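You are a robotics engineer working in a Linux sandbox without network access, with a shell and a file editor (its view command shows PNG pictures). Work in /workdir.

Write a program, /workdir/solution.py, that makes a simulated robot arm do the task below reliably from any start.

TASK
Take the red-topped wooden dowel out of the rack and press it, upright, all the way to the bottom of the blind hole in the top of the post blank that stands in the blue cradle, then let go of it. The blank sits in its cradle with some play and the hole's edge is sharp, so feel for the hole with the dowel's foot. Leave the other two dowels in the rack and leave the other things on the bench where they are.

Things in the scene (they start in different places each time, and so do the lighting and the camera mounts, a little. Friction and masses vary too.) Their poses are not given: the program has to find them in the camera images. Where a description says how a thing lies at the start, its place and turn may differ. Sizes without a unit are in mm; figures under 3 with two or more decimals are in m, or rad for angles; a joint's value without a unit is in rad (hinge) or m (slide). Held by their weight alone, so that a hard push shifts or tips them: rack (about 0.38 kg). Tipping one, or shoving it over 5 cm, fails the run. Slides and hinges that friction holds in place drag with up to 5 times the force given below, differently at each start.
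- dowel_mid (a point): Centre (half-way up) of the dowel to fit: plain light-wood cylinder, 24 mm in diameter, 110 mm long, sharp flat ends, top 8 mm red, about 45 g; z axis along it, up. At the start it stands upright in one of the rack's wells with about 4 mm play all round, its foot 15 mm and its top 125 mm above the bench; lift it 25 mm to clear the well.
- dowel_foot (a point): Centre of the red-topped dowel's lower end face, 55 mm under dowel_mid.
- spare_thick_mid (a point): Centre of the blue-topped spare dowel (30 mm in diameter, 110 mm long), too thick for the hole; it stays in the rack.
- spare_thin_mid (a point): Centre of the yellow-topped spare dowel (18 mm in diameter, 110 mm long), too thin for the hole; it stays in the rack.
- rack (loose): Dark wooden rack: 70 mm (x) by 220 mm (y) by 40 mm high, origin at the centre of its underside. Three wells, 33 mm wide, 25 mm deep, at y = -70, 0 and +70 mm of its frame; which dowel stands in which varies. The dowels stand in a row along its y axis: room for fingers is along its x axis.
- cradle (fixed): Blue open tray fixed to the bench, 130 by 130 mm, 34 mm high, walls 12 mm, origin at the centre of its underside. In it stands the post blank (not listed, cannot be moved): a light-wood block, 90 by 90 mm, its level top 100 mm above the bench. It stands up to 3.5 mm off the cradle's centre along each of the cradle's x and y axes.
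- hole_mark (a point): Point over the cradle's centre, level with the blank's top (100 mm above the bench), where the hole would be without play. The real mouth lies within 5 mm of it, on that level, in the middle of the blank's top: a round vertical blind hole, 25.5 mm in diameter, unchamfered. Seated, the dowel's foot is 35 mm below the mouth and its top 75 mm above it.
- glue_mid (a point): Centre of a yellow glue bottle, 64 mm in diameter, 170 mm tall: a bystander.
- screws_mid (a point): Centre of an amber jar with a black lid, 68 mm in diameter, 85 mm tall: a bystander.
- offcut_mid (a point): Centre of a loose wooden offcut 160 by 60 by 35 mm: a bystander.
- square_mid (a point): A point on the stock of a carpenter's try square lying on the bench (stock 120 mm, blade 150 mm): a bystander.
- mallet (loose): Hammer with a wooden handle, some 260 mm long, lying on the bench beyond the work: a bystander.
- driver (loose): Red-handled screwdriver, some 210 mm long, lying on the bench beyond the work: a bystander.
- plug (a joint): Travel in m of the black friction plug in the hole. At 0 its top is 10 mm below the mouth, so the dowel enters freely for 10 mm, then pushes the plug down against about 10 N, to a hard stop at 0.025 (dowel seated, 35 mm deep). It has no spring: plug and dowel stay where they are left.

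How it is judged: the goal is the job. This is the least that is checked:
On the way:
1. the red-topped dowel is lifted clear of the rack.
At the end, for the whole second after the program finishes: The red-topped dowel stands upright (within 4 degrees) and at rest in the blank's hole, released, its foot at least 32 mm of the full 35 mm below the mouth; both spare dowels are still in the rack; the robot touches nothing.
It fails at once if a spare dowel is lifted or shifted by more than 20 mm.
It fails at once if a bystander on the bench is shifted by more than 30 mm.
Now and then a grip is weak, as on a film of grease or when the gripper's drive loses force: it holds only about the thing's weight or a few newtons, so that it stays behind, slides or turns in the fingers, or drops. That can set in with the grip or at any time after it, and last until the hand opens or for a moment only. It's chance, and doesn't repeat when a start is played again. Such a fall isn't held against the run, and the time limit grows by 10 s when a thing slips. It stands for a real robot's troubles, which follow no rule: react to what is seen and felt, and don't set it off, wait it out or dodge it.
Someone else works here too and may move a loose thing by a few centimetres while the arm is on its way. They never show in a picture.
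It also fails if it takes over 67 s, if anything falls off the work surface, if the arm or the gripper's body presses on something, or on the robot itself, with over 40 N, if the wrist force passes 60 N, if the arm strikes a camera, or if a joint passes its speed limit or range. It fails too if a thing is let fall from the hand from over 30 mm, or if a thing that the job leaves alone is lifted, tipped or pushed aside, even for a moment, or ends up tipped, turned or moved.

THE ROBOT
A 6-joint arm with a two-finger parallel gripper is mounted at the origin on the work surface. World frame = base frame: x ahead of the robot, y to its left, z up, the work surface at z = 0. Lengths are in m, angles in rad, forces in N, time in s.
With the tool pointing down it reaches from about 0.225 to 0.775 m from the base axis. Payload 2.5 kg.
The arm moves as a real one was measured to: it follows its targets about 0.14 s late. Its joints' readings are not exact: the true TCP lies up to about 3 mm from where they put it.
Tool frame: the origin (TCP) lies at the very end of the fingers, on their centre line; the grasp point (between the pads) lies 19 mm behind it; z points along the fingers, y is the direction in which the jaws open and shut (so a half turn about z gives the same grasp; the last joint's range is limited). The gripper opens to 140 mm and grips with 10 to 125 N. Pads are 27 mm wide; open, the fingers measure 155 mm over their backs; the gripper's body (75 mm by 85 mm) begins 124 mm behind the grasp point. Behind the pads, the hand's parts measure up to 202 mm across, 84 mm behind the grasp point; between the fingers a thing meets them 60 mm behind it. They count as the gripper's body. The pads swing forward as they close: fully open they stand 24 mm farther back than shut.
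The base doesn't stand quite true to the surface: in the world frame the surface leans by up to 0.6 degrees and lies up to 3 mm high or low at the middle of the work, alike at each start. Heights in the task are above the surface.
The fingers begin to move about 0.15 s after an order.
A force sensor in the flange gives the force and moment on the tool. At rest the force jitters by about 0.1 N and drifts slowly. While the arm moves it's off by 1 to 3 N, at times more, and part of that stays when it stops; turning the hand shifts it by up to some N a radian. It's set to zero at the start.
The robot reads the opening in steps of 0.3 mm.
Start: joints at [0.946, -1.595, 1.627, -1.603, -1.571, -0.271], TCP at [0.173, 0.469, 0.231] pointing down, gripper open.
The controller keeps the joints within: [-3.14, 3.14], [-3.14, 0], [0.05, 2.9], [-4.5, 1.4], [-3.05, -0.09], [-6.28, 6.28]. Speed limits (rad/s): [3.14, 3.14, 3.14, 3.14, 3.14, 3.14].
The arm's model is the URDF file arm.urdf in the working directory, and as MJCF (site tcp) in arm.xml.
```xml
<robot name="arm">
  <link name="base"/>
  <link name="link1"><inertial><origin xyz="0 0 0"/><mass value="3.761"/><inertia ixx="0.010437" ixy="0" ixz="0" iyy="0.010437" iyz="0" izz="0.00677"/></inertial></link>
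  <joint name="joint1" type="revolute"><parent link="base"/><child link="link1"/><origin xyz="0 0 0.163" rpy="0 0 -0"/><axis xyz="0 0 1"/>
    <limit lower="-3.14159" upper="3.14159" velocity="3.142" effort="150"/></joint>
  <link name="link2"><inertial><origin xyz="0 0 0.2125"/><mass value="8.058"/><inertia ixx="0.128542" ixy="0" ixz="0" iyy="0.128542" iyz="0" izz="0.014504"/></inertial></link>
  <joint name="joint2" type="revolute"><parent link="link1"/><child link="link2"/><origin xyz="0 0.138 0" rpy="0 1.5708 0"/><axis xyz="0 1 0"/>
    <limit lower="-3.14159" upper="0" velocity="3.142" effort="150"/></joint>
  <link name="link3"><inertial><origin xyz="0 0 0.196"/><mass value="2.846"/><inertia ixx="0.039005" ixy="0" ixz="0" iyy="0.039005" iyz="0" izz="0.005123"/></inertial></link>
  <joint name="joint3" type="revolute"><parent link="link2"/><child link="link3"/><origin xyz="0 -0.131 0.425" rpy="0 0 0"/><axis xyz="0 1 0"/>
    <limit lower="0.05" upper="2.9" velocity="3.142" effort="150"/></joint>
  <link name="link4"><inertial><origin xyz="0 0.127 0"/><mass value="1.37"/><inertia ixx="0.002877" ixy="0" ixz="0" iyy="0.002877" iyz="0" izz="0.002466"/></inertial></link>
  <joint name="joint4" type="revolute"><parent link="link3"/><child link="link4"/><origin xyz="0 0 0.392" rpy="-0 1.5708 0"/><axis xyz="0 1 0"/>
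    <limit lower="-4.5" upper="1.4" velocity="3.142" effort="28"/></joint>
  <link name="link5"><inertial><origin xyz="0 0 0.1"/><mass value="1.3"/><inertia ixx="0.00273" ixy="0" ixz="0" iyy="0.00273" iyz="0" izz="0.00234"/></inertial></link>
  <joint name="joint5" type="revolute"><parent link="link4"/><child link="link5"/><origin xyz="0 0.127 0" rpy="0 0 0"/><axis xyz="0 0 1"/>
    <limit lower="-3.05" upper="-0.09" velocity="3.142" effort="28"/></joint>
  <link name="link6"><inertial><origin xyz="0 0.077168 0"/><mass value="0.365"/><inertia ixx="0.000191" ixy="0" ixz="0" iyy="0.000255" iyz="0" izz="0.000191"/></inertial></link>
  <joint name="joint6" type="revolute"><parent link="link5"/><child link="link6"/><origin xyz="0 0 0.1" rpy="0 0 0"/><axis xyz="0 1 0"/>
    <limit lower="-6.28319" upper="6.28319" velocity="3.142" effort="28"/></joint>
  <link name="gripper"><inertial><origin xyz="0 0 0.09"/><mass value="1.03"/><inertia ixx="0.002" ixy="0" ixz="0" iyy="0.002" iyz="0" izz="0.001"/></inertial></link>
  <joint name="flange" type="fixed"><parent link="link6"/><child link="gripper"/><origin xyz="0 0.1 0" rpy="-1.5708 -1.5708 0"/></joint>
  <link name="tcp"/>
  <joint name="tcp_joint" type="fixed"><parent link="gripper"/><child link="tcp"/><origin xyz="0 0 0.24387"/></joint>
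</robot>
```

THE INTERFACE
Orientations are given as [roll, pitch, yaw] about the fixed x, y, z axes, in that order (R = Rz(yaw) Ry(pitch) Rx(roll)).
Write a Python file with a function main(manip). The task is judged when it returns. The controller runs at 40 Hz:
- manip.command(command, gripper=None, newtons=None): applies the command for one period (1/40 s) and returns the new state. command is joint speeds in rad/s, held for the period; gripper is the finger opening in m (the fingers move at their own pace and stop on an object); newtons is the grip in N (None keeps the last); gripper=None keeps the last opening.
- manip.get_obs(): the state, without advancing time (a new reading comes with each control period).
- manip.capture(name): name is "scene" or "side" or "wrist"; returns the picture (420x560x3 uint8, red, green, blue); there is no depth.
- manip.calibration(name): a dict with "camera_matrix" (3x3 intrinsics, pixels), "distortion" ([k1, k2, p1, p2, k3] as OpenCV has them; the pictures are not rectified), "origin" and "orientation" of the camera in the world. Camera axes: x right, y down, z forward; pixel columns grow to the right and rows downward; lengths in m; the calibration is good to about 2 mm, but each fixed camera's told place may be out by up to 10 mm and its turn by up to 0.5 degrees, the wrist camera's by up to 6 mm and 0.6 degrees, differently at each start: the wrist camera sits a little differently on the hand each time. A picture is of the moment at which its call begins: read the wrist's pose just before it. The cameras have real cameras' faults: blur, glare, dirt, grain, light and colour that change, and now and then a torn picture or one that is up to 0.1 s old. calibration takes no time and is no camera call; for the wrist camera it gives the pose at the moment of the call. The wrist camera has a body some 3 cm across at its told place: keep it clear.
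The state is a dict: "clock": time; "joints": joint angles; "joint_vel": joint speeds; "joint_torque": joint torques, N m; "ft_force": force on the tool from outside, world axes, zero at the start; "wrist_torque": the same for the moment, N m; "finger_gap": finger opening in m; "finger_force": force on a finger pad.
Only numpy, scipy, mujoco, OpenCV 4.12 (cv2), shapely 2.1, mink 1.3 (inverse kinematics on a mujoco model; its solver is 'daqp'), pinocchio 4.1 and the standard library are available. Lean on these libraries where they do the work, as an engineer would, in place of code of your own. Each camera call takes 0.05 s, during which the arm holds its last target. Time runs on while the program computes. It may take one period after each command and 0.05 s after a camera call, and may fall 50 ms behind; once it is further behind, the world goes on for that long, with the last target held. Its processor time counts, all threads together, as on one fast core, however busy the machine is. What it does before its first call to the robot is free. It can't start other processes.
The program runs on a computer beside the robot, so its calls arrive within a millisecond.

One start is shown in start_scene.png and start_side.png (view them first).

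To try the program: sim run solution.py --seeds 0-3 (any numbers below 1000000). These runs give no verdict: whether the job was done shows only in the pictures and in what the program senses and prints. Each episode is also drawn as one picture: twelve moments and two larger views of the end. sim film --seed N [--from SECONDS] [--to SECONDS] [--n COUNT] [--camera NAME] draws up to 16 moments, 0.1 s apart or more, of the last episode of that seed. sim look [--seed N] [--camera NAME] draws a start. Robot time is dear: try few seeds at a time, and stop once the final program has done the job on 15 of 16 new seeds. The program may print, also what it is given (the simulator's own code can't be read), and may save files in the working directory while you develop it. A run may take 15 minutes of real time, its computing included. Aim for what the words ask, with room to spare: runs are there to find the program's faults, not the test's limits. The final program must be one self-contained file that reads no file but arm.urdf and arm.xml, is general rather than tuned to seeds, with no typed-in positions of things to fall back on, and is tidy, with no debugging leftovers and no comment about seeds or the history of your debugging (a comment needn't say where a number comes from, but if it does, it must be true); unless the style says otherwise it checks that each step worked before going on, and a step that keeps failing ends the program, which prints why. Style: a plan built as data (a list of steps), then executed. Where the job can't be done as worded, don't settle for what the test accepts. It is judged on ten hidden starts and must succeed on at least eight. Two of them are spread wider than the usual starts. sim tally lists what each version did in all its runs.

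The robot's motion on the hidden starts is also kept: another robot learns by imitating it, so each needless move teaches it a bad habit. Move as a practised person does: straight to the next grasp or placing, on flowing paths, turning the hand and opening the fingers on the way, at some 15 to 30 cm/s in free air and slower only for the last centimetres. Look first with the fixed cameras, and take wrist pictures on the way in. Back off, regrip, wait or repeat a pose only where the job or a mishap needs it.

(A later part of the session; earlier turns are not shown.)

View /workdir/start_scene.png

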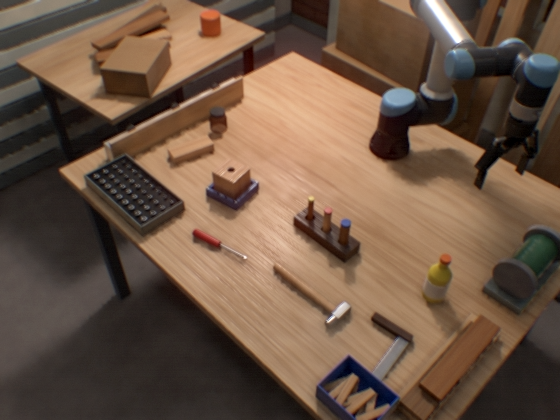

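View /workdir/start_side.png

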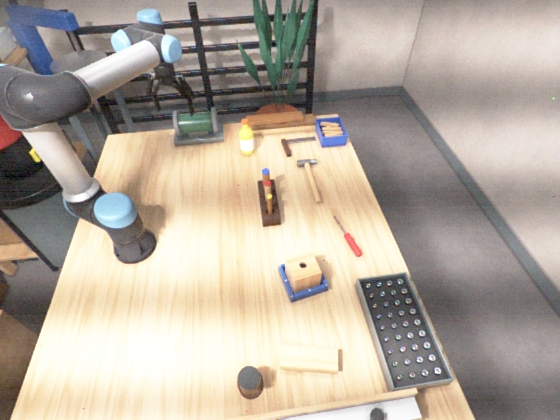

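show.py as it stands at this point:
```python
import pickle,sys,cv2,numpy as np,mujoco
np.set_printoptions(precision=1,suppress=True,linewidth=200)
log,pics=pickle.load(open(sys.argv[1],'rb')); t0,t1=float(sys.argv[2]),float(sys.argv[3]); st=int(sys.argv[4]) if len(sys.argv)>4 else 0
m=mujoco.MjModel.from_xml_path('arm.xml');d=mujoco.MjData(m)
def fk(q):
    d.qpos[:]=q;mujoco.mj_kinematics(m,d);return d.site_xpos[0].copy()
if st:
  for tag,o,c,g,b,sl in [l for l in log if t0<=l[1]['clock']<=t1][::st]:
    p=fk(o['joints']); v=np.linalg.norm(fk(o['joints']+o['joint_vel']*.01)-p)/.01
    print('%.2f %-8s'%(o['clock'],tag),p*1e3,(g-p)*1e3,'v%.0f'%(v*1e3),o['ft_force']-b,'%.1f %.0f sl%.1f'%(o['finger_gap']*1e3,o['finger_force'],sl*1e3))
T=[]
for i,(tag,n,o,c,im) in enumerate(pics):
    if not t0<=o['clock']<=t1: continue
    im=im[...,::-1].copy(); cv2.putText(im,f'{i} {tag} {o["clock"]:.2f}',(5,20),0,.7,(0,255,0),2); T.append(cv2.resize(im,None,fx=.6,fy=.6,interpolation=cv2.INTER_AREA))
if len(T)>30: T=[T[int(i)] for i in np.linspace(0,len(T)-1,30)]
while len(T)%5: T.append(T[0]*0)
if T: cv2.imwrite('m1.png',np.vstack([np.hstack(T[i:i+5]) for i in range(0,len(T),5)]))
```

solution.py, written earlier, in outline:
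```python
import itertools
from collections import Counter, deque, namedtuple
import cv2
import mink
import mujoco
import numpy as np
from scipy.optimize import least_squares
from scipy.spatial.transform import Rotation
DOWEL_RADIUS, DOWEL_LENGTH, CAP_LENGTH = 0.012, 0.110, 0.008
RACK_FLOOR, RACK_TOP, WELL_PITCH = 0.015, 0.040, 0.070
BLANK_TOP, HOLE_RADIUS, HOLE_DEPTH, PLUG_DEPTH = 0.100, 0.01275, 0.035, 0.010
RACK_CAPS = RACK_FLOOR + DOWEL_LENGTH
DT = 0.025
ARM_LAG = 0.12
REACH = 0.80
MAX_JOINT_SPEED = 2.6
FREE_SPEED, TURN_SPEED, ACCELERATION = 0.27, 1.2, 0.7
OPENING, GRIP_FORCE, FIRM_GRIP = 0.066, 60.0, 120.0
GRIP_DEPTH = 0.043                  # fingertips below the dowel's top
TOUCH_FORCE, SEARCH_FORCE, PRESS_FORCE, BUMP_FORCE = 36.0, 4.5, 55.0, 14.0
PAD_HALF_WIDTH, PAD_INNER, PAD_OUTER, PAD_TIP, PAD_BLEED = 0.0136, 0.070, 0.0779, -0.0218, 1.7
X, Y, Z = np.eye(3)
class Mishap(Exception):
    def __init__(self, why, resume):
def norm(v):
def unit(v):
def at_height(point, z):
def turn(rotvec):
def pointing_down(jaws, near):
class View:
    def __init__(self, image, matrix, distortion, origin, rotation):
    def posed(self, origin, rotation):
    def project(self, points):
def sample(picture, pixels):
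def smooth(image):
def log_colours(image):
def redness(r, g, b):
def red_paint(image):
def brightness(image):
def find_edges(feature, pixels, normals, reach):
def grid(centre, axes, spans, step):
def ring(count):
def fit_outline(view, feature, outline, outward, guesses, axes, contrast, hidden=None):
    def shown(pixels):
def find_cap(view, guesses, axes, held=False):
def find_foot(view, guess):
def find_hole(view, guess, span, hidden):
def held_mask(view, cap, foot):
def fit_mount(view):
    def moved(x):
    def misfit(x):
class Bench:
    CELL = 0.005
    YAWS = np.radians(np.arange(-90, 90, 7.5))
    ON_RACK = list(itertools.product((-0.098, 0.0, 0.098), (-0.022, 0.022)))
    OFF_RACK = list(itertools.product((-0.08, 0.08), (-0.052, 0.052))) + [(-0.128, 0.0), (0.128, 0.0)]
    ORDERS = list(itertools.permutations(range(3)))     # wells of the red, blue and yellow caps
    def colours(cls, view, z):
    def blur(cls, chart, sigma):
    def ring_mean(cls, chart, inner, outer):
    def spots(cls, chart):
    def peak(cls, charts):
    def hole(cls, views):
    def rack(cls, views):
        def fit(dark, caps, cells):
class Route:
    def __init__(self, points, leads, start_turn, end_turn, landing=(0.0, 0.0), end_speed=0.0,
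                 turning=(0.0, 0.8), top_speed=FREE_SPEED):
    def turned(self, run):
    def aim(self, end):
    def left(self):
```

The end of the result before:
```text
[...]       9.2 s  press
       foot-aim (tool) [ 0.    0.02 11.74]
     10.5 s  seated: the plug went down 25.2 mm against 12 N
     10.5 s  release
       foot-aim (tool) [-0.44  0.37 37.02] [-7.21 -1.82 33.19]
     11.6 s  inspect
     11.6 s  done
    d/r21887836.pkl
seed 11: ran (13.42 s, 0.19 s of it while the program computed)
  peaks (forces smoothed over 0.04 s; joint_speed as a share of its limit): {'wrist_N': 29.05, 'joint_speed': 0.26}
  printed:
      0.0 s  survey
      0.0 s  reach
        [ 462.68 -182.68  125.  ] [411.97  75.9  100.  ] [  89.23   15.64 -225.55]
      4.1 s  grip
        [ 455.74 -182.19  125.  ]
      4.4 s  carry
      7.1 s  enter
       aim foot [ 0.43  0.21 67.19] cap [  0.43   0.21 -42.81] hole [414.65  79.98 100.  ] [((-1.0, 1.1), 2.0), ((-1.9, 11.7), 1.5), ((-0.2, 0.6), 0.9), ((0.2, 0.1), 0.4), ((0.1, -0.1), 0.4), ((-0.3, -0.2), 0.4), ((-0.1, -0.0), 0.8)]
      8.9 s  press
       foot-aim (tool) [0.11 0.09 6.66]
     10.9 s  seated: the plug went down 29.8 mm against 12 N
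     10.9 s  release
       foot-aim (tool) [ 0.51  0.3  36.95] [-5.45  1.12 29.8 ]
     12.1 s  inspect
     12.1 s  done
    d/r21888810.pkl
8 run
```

```bash
cd /workdir; python show.py d/r21888810.pkl 6.8 10.9 3; python show.py d/r21888810.pkl 3 7.2; cp m1.png m2.png; python show.py d/r21881085.pkl 0 8
```

View /workdir/m1.png

View /workdir/m2.png

```text
6.82 carry    [414.2  80.3 198.5] [ 0.  -0.3 -8.7] v69 [-0.   1.2 -1.9] 21.8 58 sl0.0
6.89 carry    [414.3  80.1 193.6] [-0.  -0.2 -9.1] v70 [ 0.6  0.  -0. ] 21.8 58 sl0.0
7.02 carry    [414.2  80.  184.6] [ 0.  -0.1 -8.6] v61 [-0.8 -0.2 -0.2] 21.8 58 sl0.0
7.09 carry    [414.2  79.9 179.8] [-0.  -0.1 -6. ] v62 [ 0.  -0.1 -0.4] 21.8 58 sl0.0
7.17 enter    [414.1  79.9 176.1] [ 0.1 -0.  -1.5] v36 [-0.4  0.1 -0.4] 21.8 58 sl0.0
7.24 enter    [414.   79.9 174.7] [ 0.2 -0.   0.2] v3 [-0.4  0.3 -0.4] 21.8 58 sl0.0
7.32 enter    [414.2  79.8 174.7] [ 0.  -0.  -0.5] v2 [-0.3  0.1  0.2] 21.8 58 sl0.0
7.39 enter    [414.2  79.8 174.5] [ 0.   0.  -0.9] v7 [-0.3  0.3  0.3] 21.8 58 sl0.0
7.47 enter    [414.2  79.8 174. ] [ 0.  -0.  -1.1] v8 [-0.3 -0.2  0.2] 21.8 58 sl0.0
7.59 enter    [414.2  79.8 173. ] [ 0.   0.  -0.7] v7 [-0.  -0.1  0. ] 21.8 58 sl0.0
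7.67 enter    [414.2  79.8 172.5] [ 0.   0.  -1.2] v8 [-0.1  0.1  0.2] 21.8 58 sl0.0
7.74 enter    [414.2  79.8 171.8] [ 0.   0.  -1.2] v10 [ 0.2 -0.   0.3] 21.8 58 sl0.0
7.82 enter    [414.2  79.8 171.1] [ 0.   0.  -1.2] v8 [ 0.1 -0.3 -0.2] 21.8 58 sl0.0
7.89 enter    [414.2  79.8 170.4] [ 0.   0.  -1.2] v10 [ 0.   0.  -0.5] 21.8 58 sl0.0
8.02 enter    [414.2  79.8 169.4] [ 0.   0.  -1.1] v6 [-0.2 -0.   0. ] 21.8 58 sl0.0
8.09 enter    [414.2  79.8 168.8] [ 0.  -0.  -1.2] v10 [ 0.1 -0.1  0.1] 21.8 58 sl0.0
8.17 enter    [414.2  79.8 168.1] [ 0.   0.  -1.2] v11 [ 0.5 -0.2  0.1] 21.8 58 sl0.0
8.24 enter    [414.2  79.8 167.3] [ 0.   0.  -1.2] v9 [ 0.  -0.4  0.1] 21.8 58 sl0.0
8.37 enter    [414.2  79.8 166.3] [ 0.  0. -1.] v6 [ 0.1 -0.5  0.1] 21.8 58 sl0.0
8.44 enter    [414.2  79.8 165.8] [ 0.   0.  -1.2] v8 [-0.2 -0.5  0. ] 21.8 58 sl0.0
8.52 enter    [414.2  79.8 165. ] [ 0.  -0.  -1.2] v10 [-0.1 -0.5 -0.2] 21.8 58 sl0.0
8.59 enter    [414.2  79.8 164.3] [ 0.  -0.  -1.2] v10 [-0.4  0.1 -0.3] 21.8 60 sl0.0
8.72 enter    [414.2  79.8 163.1] [ 0.  -0.  -1.3] v11 [-0.4  0.3 -0.3] 23.9 3 sl0.0
8.79 enter    [414.2  79.8 162.3] [ 0. -0. -2.] v13 [-0.4  0.1  0.2] 23.9 3 sl0.0
8.87 enter    [414.2  79.8 161.2] [ 0.   0.  -1.9] v16 [-0.1 -0.  -0.1] 21.6 62 sl0.0
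8.94 press    [414.5  79.9 160.4] [-0.3 -0.  -2. ] v8 [-3.1  0.8 11.9] 19.8 117 sl0.0
9.02 press    [414.5  79.9 159.6] [-0.4 -0.  -1.9] v10 [-3.1  0.4 11.9] 19.8 117 sl0.0
9.09 press    [414.4  79.9 158.9] [-0.5 -0.  -2. ] v10 [-2.9  0.7 12.2] 19.8 117 sl0.0
9.17 press    [414.4  79.9 158.2] [-0.5 -0.  -2. ] v10 [-2.5  0.4 12.2] 19.8 117 sl0.0
9.24 press    [414.3  79.9 157.4] [-0.5 -0.  -2.1] v10 [-2.4  0.4 12.2] 19.8 117 sl0.0
9.37 press    [414.3  79.9 155.8] [-0.5  0.  -2.5] v13 [-2.1  0.5 12.3] 19.8 117 sl5.3
9.44 press    [414.3  79.9 154.7] [-0.5  0.  -3.4] v17 [-2.3  1.  12.7] 19.8 117 sl5.3
9.52 press    [414.3  79.9 153.2] [-0.6  0.  -3.6] v22 [-1.7  0.6 12.2] 19.8 117 sl5.3
9.59 press    [414.2  79.9 151.5] [-0.6  0.1 -3.6] v22 [-1.7  0.3 12.3] 19.8 117 sl5.3
9.67 press    [414.2  79.9 149.9] [-0.6  0.1 -3.6] v22 [-1.2  0.4 12.5] 19.8 117 sl5.3
9.79 press    [414.2  79.9 147.6] [-0.6  0.1 -3.1] v14 [-1.2  0.5 12.8] 19.8 117 sl5.0
9.87 press    [414.2  79.9 146.3] [-0.6  0.1 -3.5] v19 [-1.4  0.6 12.9] 19.8 117 sl5.0
9.94 press    [414.2  79.9 144.7] [-0.7  0.1 -2.7] v21 [-1.9  0.2 12.8] 19.8 117 sl5.0
10.02 press    [414.2  79.9 143.5] [-0.6  0.1 -1.9] v11 [-1.3  0.1 12. ] 19.8 117 sl5.0
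10.14 press    [414.1  79.9 142.5] [-0.6  0.1 -1.9] v5 [-1.   0.4 12.3] 19.8 117 sl5.1
10.22 press    [414.1  79.9 141.9] [-0.7  0.1 -2.2] v10 [-0.5  0.1 12.5] 19.8 117 sl5.1
10.29 press    [414.1  79.9 141.1] [-0.6  0.1 -2.2] v11 [-0.4 -0.1 12.6] 19.8 117 sl5.1
10.37 press    [414.1  79.9 140.2] [-0.6  0.1 -2.2] v11 [-0.6  0.4 11.7] 19.8 117 sl5.1
10.49 press    [414.1  79.9 138.9] [-0.6  0.1 -1.7] v8 [-0.7  0.5 11.9] 19.8 117 sl4.8
10.57 press    [414.2  79.9 138.3] [-0.7  0.1 -2.3] v10 [-0.6  0.4 11.8] 19.8 117 sl4.8
10.64 press    [414.1  79.9 137.5] [-0.7  0.1 -2.3] v12 [-0.9  0.  12. ] 19.8 117 sl4.8
10.72 press    [414.2  79.9 136.6] [-0.7  0.1 -2.2] v12 [-0.4 -0.1 11.9] 19.8 117 sl4.8
10.79 press    [414.2  79.9 135.8] [-0.7  0.1 -2.2] v11 [-0.6 -0.3 11.6] 19.8 117 sl4.8
```

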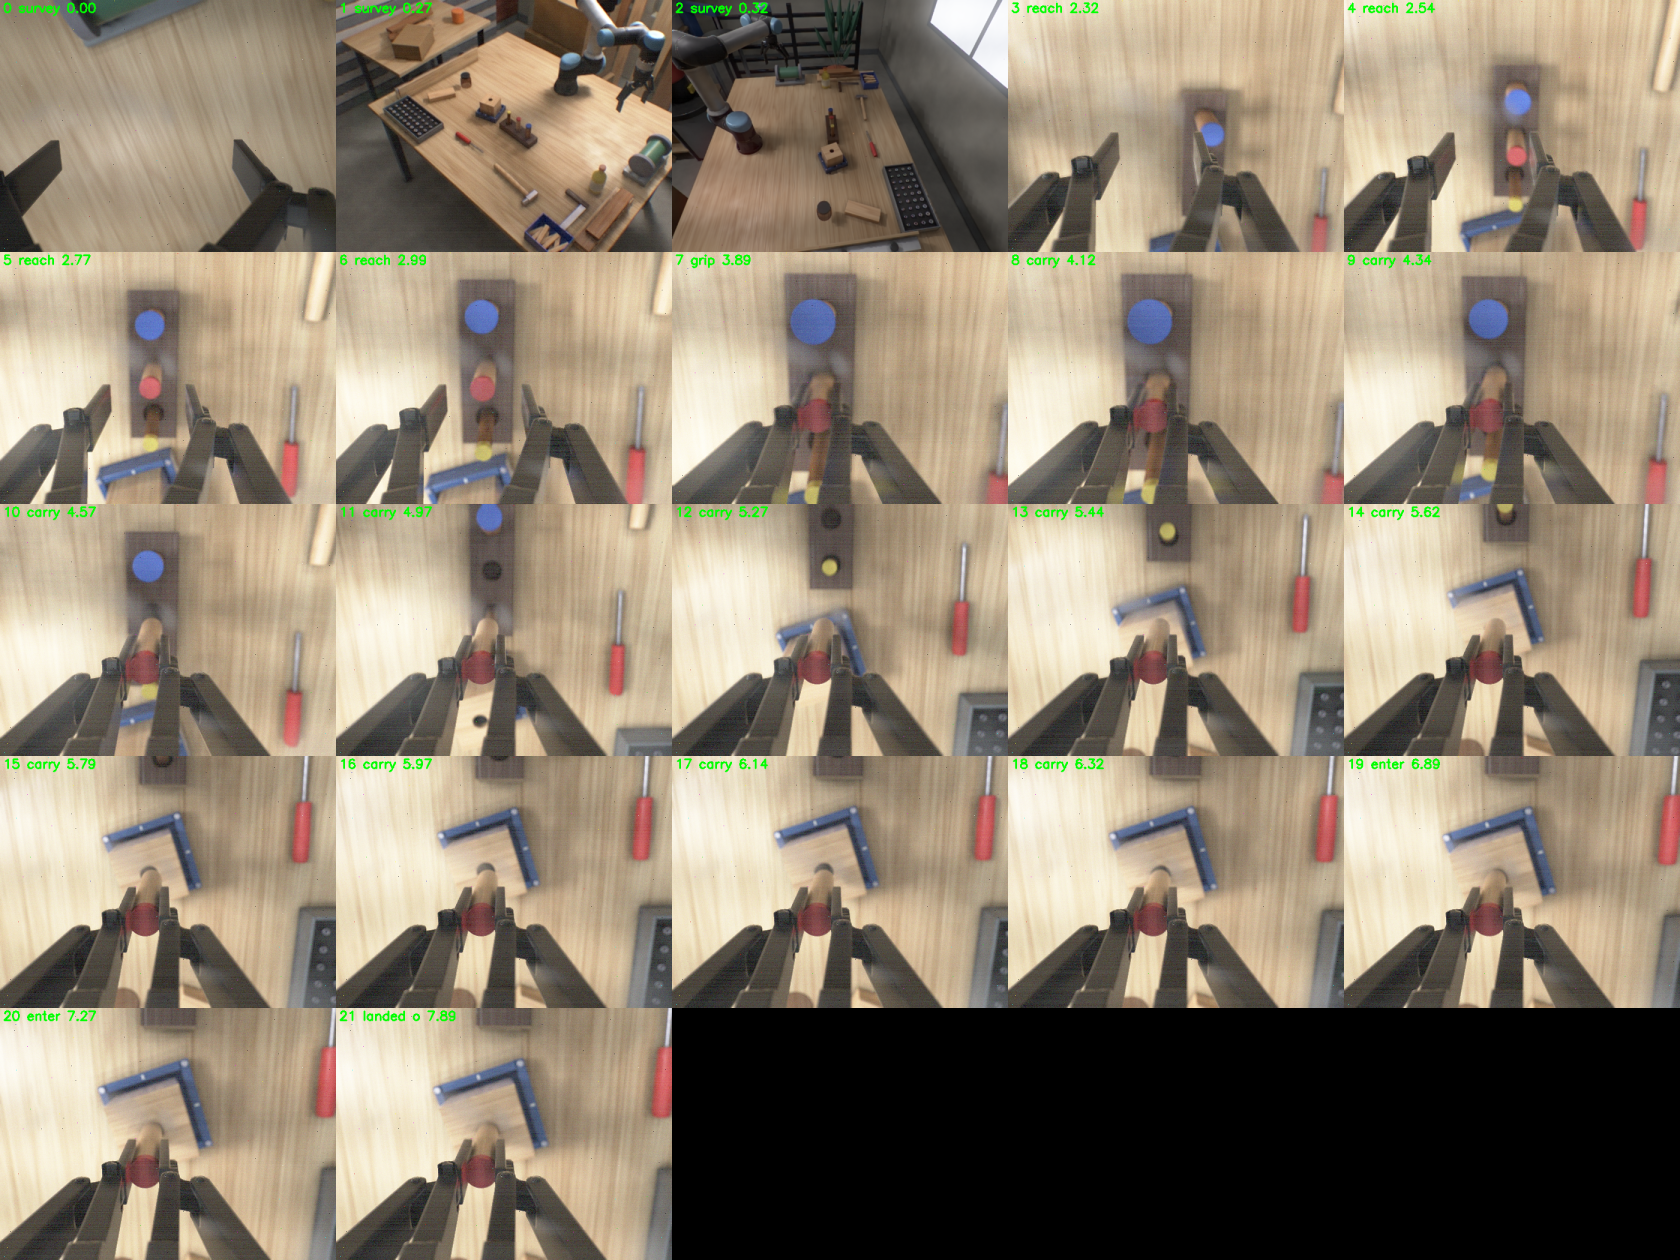

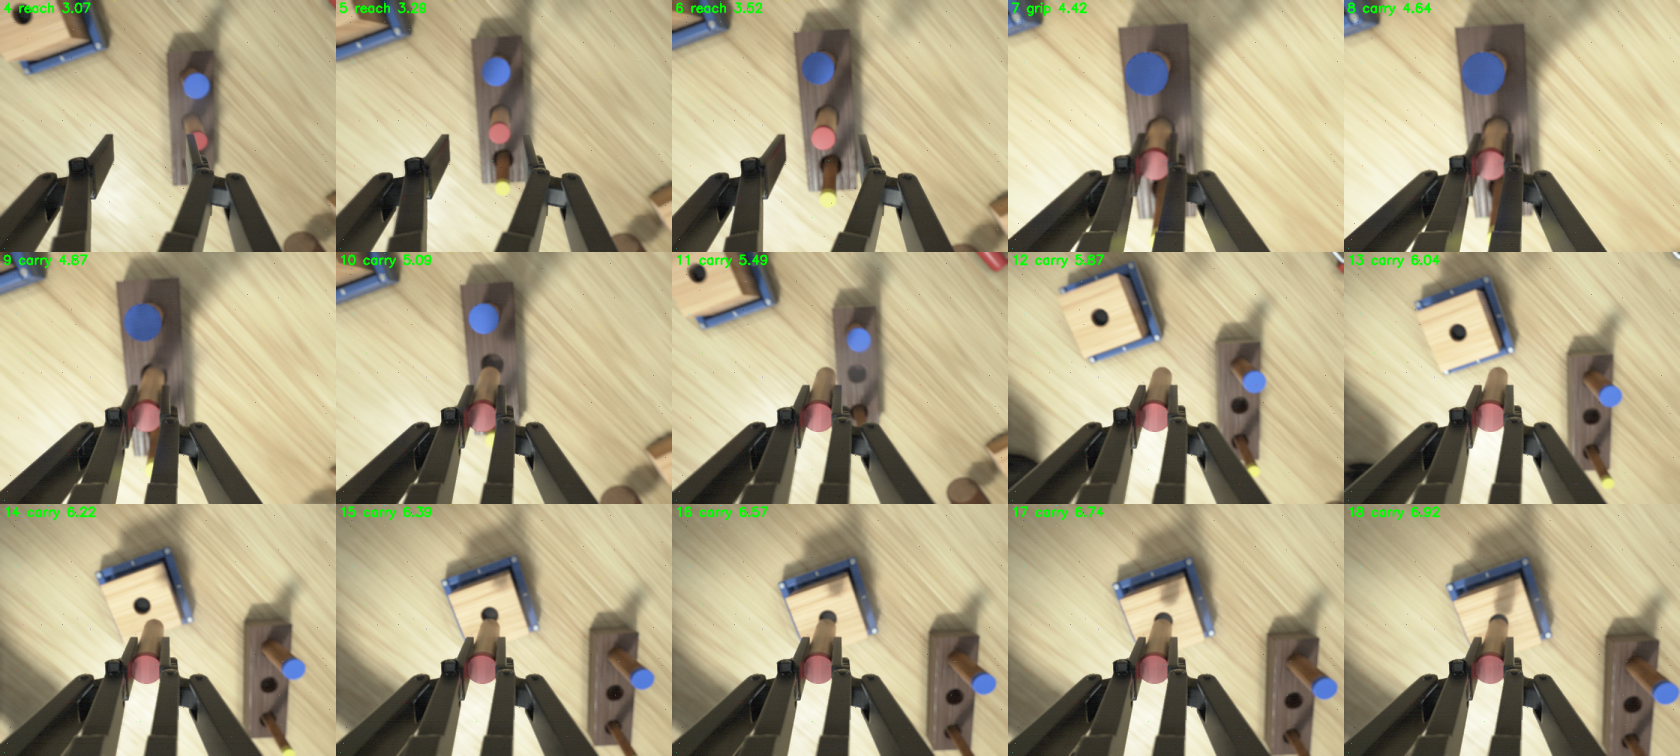

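```bash
cd /workdir; cat > t8.py <<'E'
from solution import *
import pickle,glob,time,sys
np.set_printoptions(precision=1,suppress=True,linewidth=200)
m=mujoco.MjModel.from_xml_path('arm.xml');d=mujoco.MjData(m)
def fk(q):
    d.qpos[:]=q;mujoco.mj_kinematics(m,d);return d.site_xpos[0].copy(),d.site_xmat[0].reshape(3,3).copy()
def V(c,im): return View(smooth(im),c['camera_matrix'],c['distortion'],c['origin'],Rotation.from_euler('xyz',c['orientation']).as_matrix())
def ff(view,guess,feat,con):
    outward = ring(80)
    outward = outward[outward @ unit(at_height(view.origin - guess, 0.0)) > 0]
    return fit_outline(view, feat, DOWEL_RADIUS * outward, outward, grid(guess, (X, Y), (0.006, 0.002), 0.001), (X, Y), con)
T=[]
if __name__=='__main__':
  for f in sorted(glob.glob('d/r*.pkl')):
    log,pics=pickle.load(open(f,'rb'))
    p,R=fk(pics[0][2]['joints']); v=V(*pics[0][3:]); mt=fit_mount(v.posed(R.T@(v.origin-p),R.T@v.rotation)); cap=None; k=0
    if '1085' in f:
        im=cv2.resize(pics[0][4][...,::-1],None,fx=3,fy=3,interpolation=cv2.INTER_CUBIC)
        for s in(-1,1):
            for P in [(.0136,.07,-.0218),(-.0136,.07,-.0218),(.0136,.0779,-.0218),(.0136,.0779,-.06),(-.0136,.07,-.06)]: cv2.circle(im,tuple((mt.project(np.array(P)*[1,s,1])*3+1).astype(int)),3,(0,255,0),-1)
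        cv2.imwrite('m1.png',im[600:])
    for i,(tag,n,o,c,im) in enumerate(pics):
        if n!='wrist' or o['finger_gap']>.03: continue
        h=V(c,im).posed(mt.origin,mt.rotation);p,R=fk(o['joints'])
        if cap is None: cap,s=find_cap(h,grid(-.043*Z,(X,Y),(.008,.005),.001),(X,Y),True); print(f,cap*1e3,s)
        if p[2]>.105 and k<3:
            k+=1; r,g,b=cv2.split(cv2.log(h.image+6)); L=brightness(h.image); u=h.project(cap+.1*Z+.01*X).astype(int); 
            lin=h.image@np.float32([1,1,-1]); lin/=np.median(lin[u[1]-2:u[1]+8,u[0]-8:u[0]+8])
            o_=[ff(h,cap+.11*Z,F,C) for F,C in((cv2.log(L),.25),(r+g-b,.25),(lin,.15))]
            print('   z%.0f'%(p[2]*1e3),*['%s %.2f'%(q[:2]*1e3,s) for q,s in o_])
E
python t8.py
```

View /workdir/m1.png

```text
d/r21858466.pkl [  0.6   0.1 -43. ] 1.0
   z112 [0.2 0.3] 1.00 [0.3 0.1] 0.97 [-0.   0.2] 1.00
   z167 [-0.   0.5] 1.00 [0.1 0.4] 1.00 [-0.1  0.4] 1.00
   z234 [6.6 2.1] 0.00 [6.6 2.1] 0.00 [ 6.6 -1.9] 0.00
d/r21861625.pkl [ -0.1  -0.1 -43. ] 1.0
   z112 [0.4 0.8] 0.97 [0.3 0.6] 0.95 [0.3 0.5] 1.00
   z167 [1.2 0.2] 1.00 [1.1 0.2] 1.00 [0.8 0.3] 1.00
   z234 [0.7 0.4] 1.00 [0.8 0.5] 1.00 [0.7 0.5] 1.00
d/r21862504.pkl [  1.   0. -43.] 1.0
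   z112 [0.7 1.2] 0.97 [0.7 1. ] 1.00 [0.3 1.1] 1.00
   z167 [-0.   0.9] 1.00 [-0.1  0.8] 1.00 [-0.5  0.6] 1.00
   z233 [ 5. -2.] 0.00 [ 4.  -3.7] 0.20 [ 1.  -3.4] 0.00
d/r21880498.pkl [  0.7   0.  -43. ] 1.0
   z112 [0.3 0.3] 1.00 [0.6 0.2] 0.97 [0.1 0.2] 1.00
   z167 [0.  0.4] 1.00 [0.2 0.3] 1.00 [-0.1  0.3] 1.00
   z233 [-3.8  2.5] 0.00 [-3.5  2.4] 0.00 [-3.3  2.3] 0.00
d/r21881085.pkl [ -0.5   2.4 -43. ] 0.9230769230769231
   z112 [-0.6  1.5] 0.42 [0.3 1.5] 0.80 [0.5 1.6] 0.82
   z167 [-0.2  1.6] 0.80 [0.1 1.6] 1.00 [-0.1  1.6] 1.00
   z234 [-0.1  1.5] 0.68 [-0.2  1.4] 0.82 [-0.2  1.5] 1.00
d/r21881426.pkl [  0.1   0.3 -43. ] 1.0
   z112 [-0.4  0.8] 0.88 [-0.4  0.8] 0.90 [-0.5  0.6] 0.93
   z167 [-0.2  0.6] 0.93 [0.1 0.7] 1.00 [-0.1  0.4] 1.00
   z234 [-0.1  0.3] 0.53 [-0.2  0.3] 0.72 [-0.1  0.3] 0.78
d/r21881496.pkl [  0.6   0.5 -43. ] 1.0
   z112 [ 0.8 -0.2] 1.00 [ 0.8 -0.1] 1.00 [ 0.5 -0.1] 1.00
   z167 [ 1.5 -0.3] 0.80 [0.8 0.1] 1.00 [0.2 0.2] 1.00
   z234 [-5.4 -1.5] 0.00 [-5.4 -1.5] 0.00 [-5.4 -1.5] 0.00
d/r21886673.pkl [ -0.3   0.2 -43. ] 1.0
   z112 [0.3 0. ] 0.97 [0.2 0. ] 1.00 [0.3 0.1] 1.00
   z167 [1.  0.1] 1.00 [0.9 0.1] 1.00 [0.6 0.1] 1.00
   z234 [ 0.5 -0.1] 0.47 [0.4 0.1] 0.47 [ 0.4 -0.1] 0.50
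d/r21886684.pkl [  0.    0.3 -43. ] 0.9615384615384616
   z112 [ 0.2 -0.4] 0.62 [-0.1 -0.5] 0.78 [-0.8 -0.5] 0.93
   z167 [1.  0.3] 0.82 [1.1 0.3] 0.95 [0.8 0.3] 0.95
   z233 [-1.5  0.5] 0.23 [0.5 0.6] 0.57 [0.7 0.5] 0.60
d/r21887836.pkl [ -0.3   0.3 -43. ] 1.0
   z112 [ 0.5 -0.3] 1.00 [ 0.7 -0.2] 1.00 [ 0.7 -0.3] 1.00
   z167 [ 1.5 -0.1] 1.00 [1.4 0. ] 1.00 [ 0.9 -0.1] 1.00
   z234 [ 0.7 -0.4] 0.72 [ 0.9 -0.5] 0.78 [ 1.9 -0.5] 0.95
d/r21888810.pkl [  0.5   0.2 -43. ] 0.9230769230769231
   z112 [1.1 0.5] 0.62 [-0.8  0.1] 0.97 [-0.8  0.2] 0.95
   z167 [1.5 0.6] 0.65 [1.8 0.8] 1.00 [1.2 0.7] 1.00
   z234 [6.5 2.2] 0.00 [11.9  1.2] 0.25 [12.3  0.9] 0.28
```

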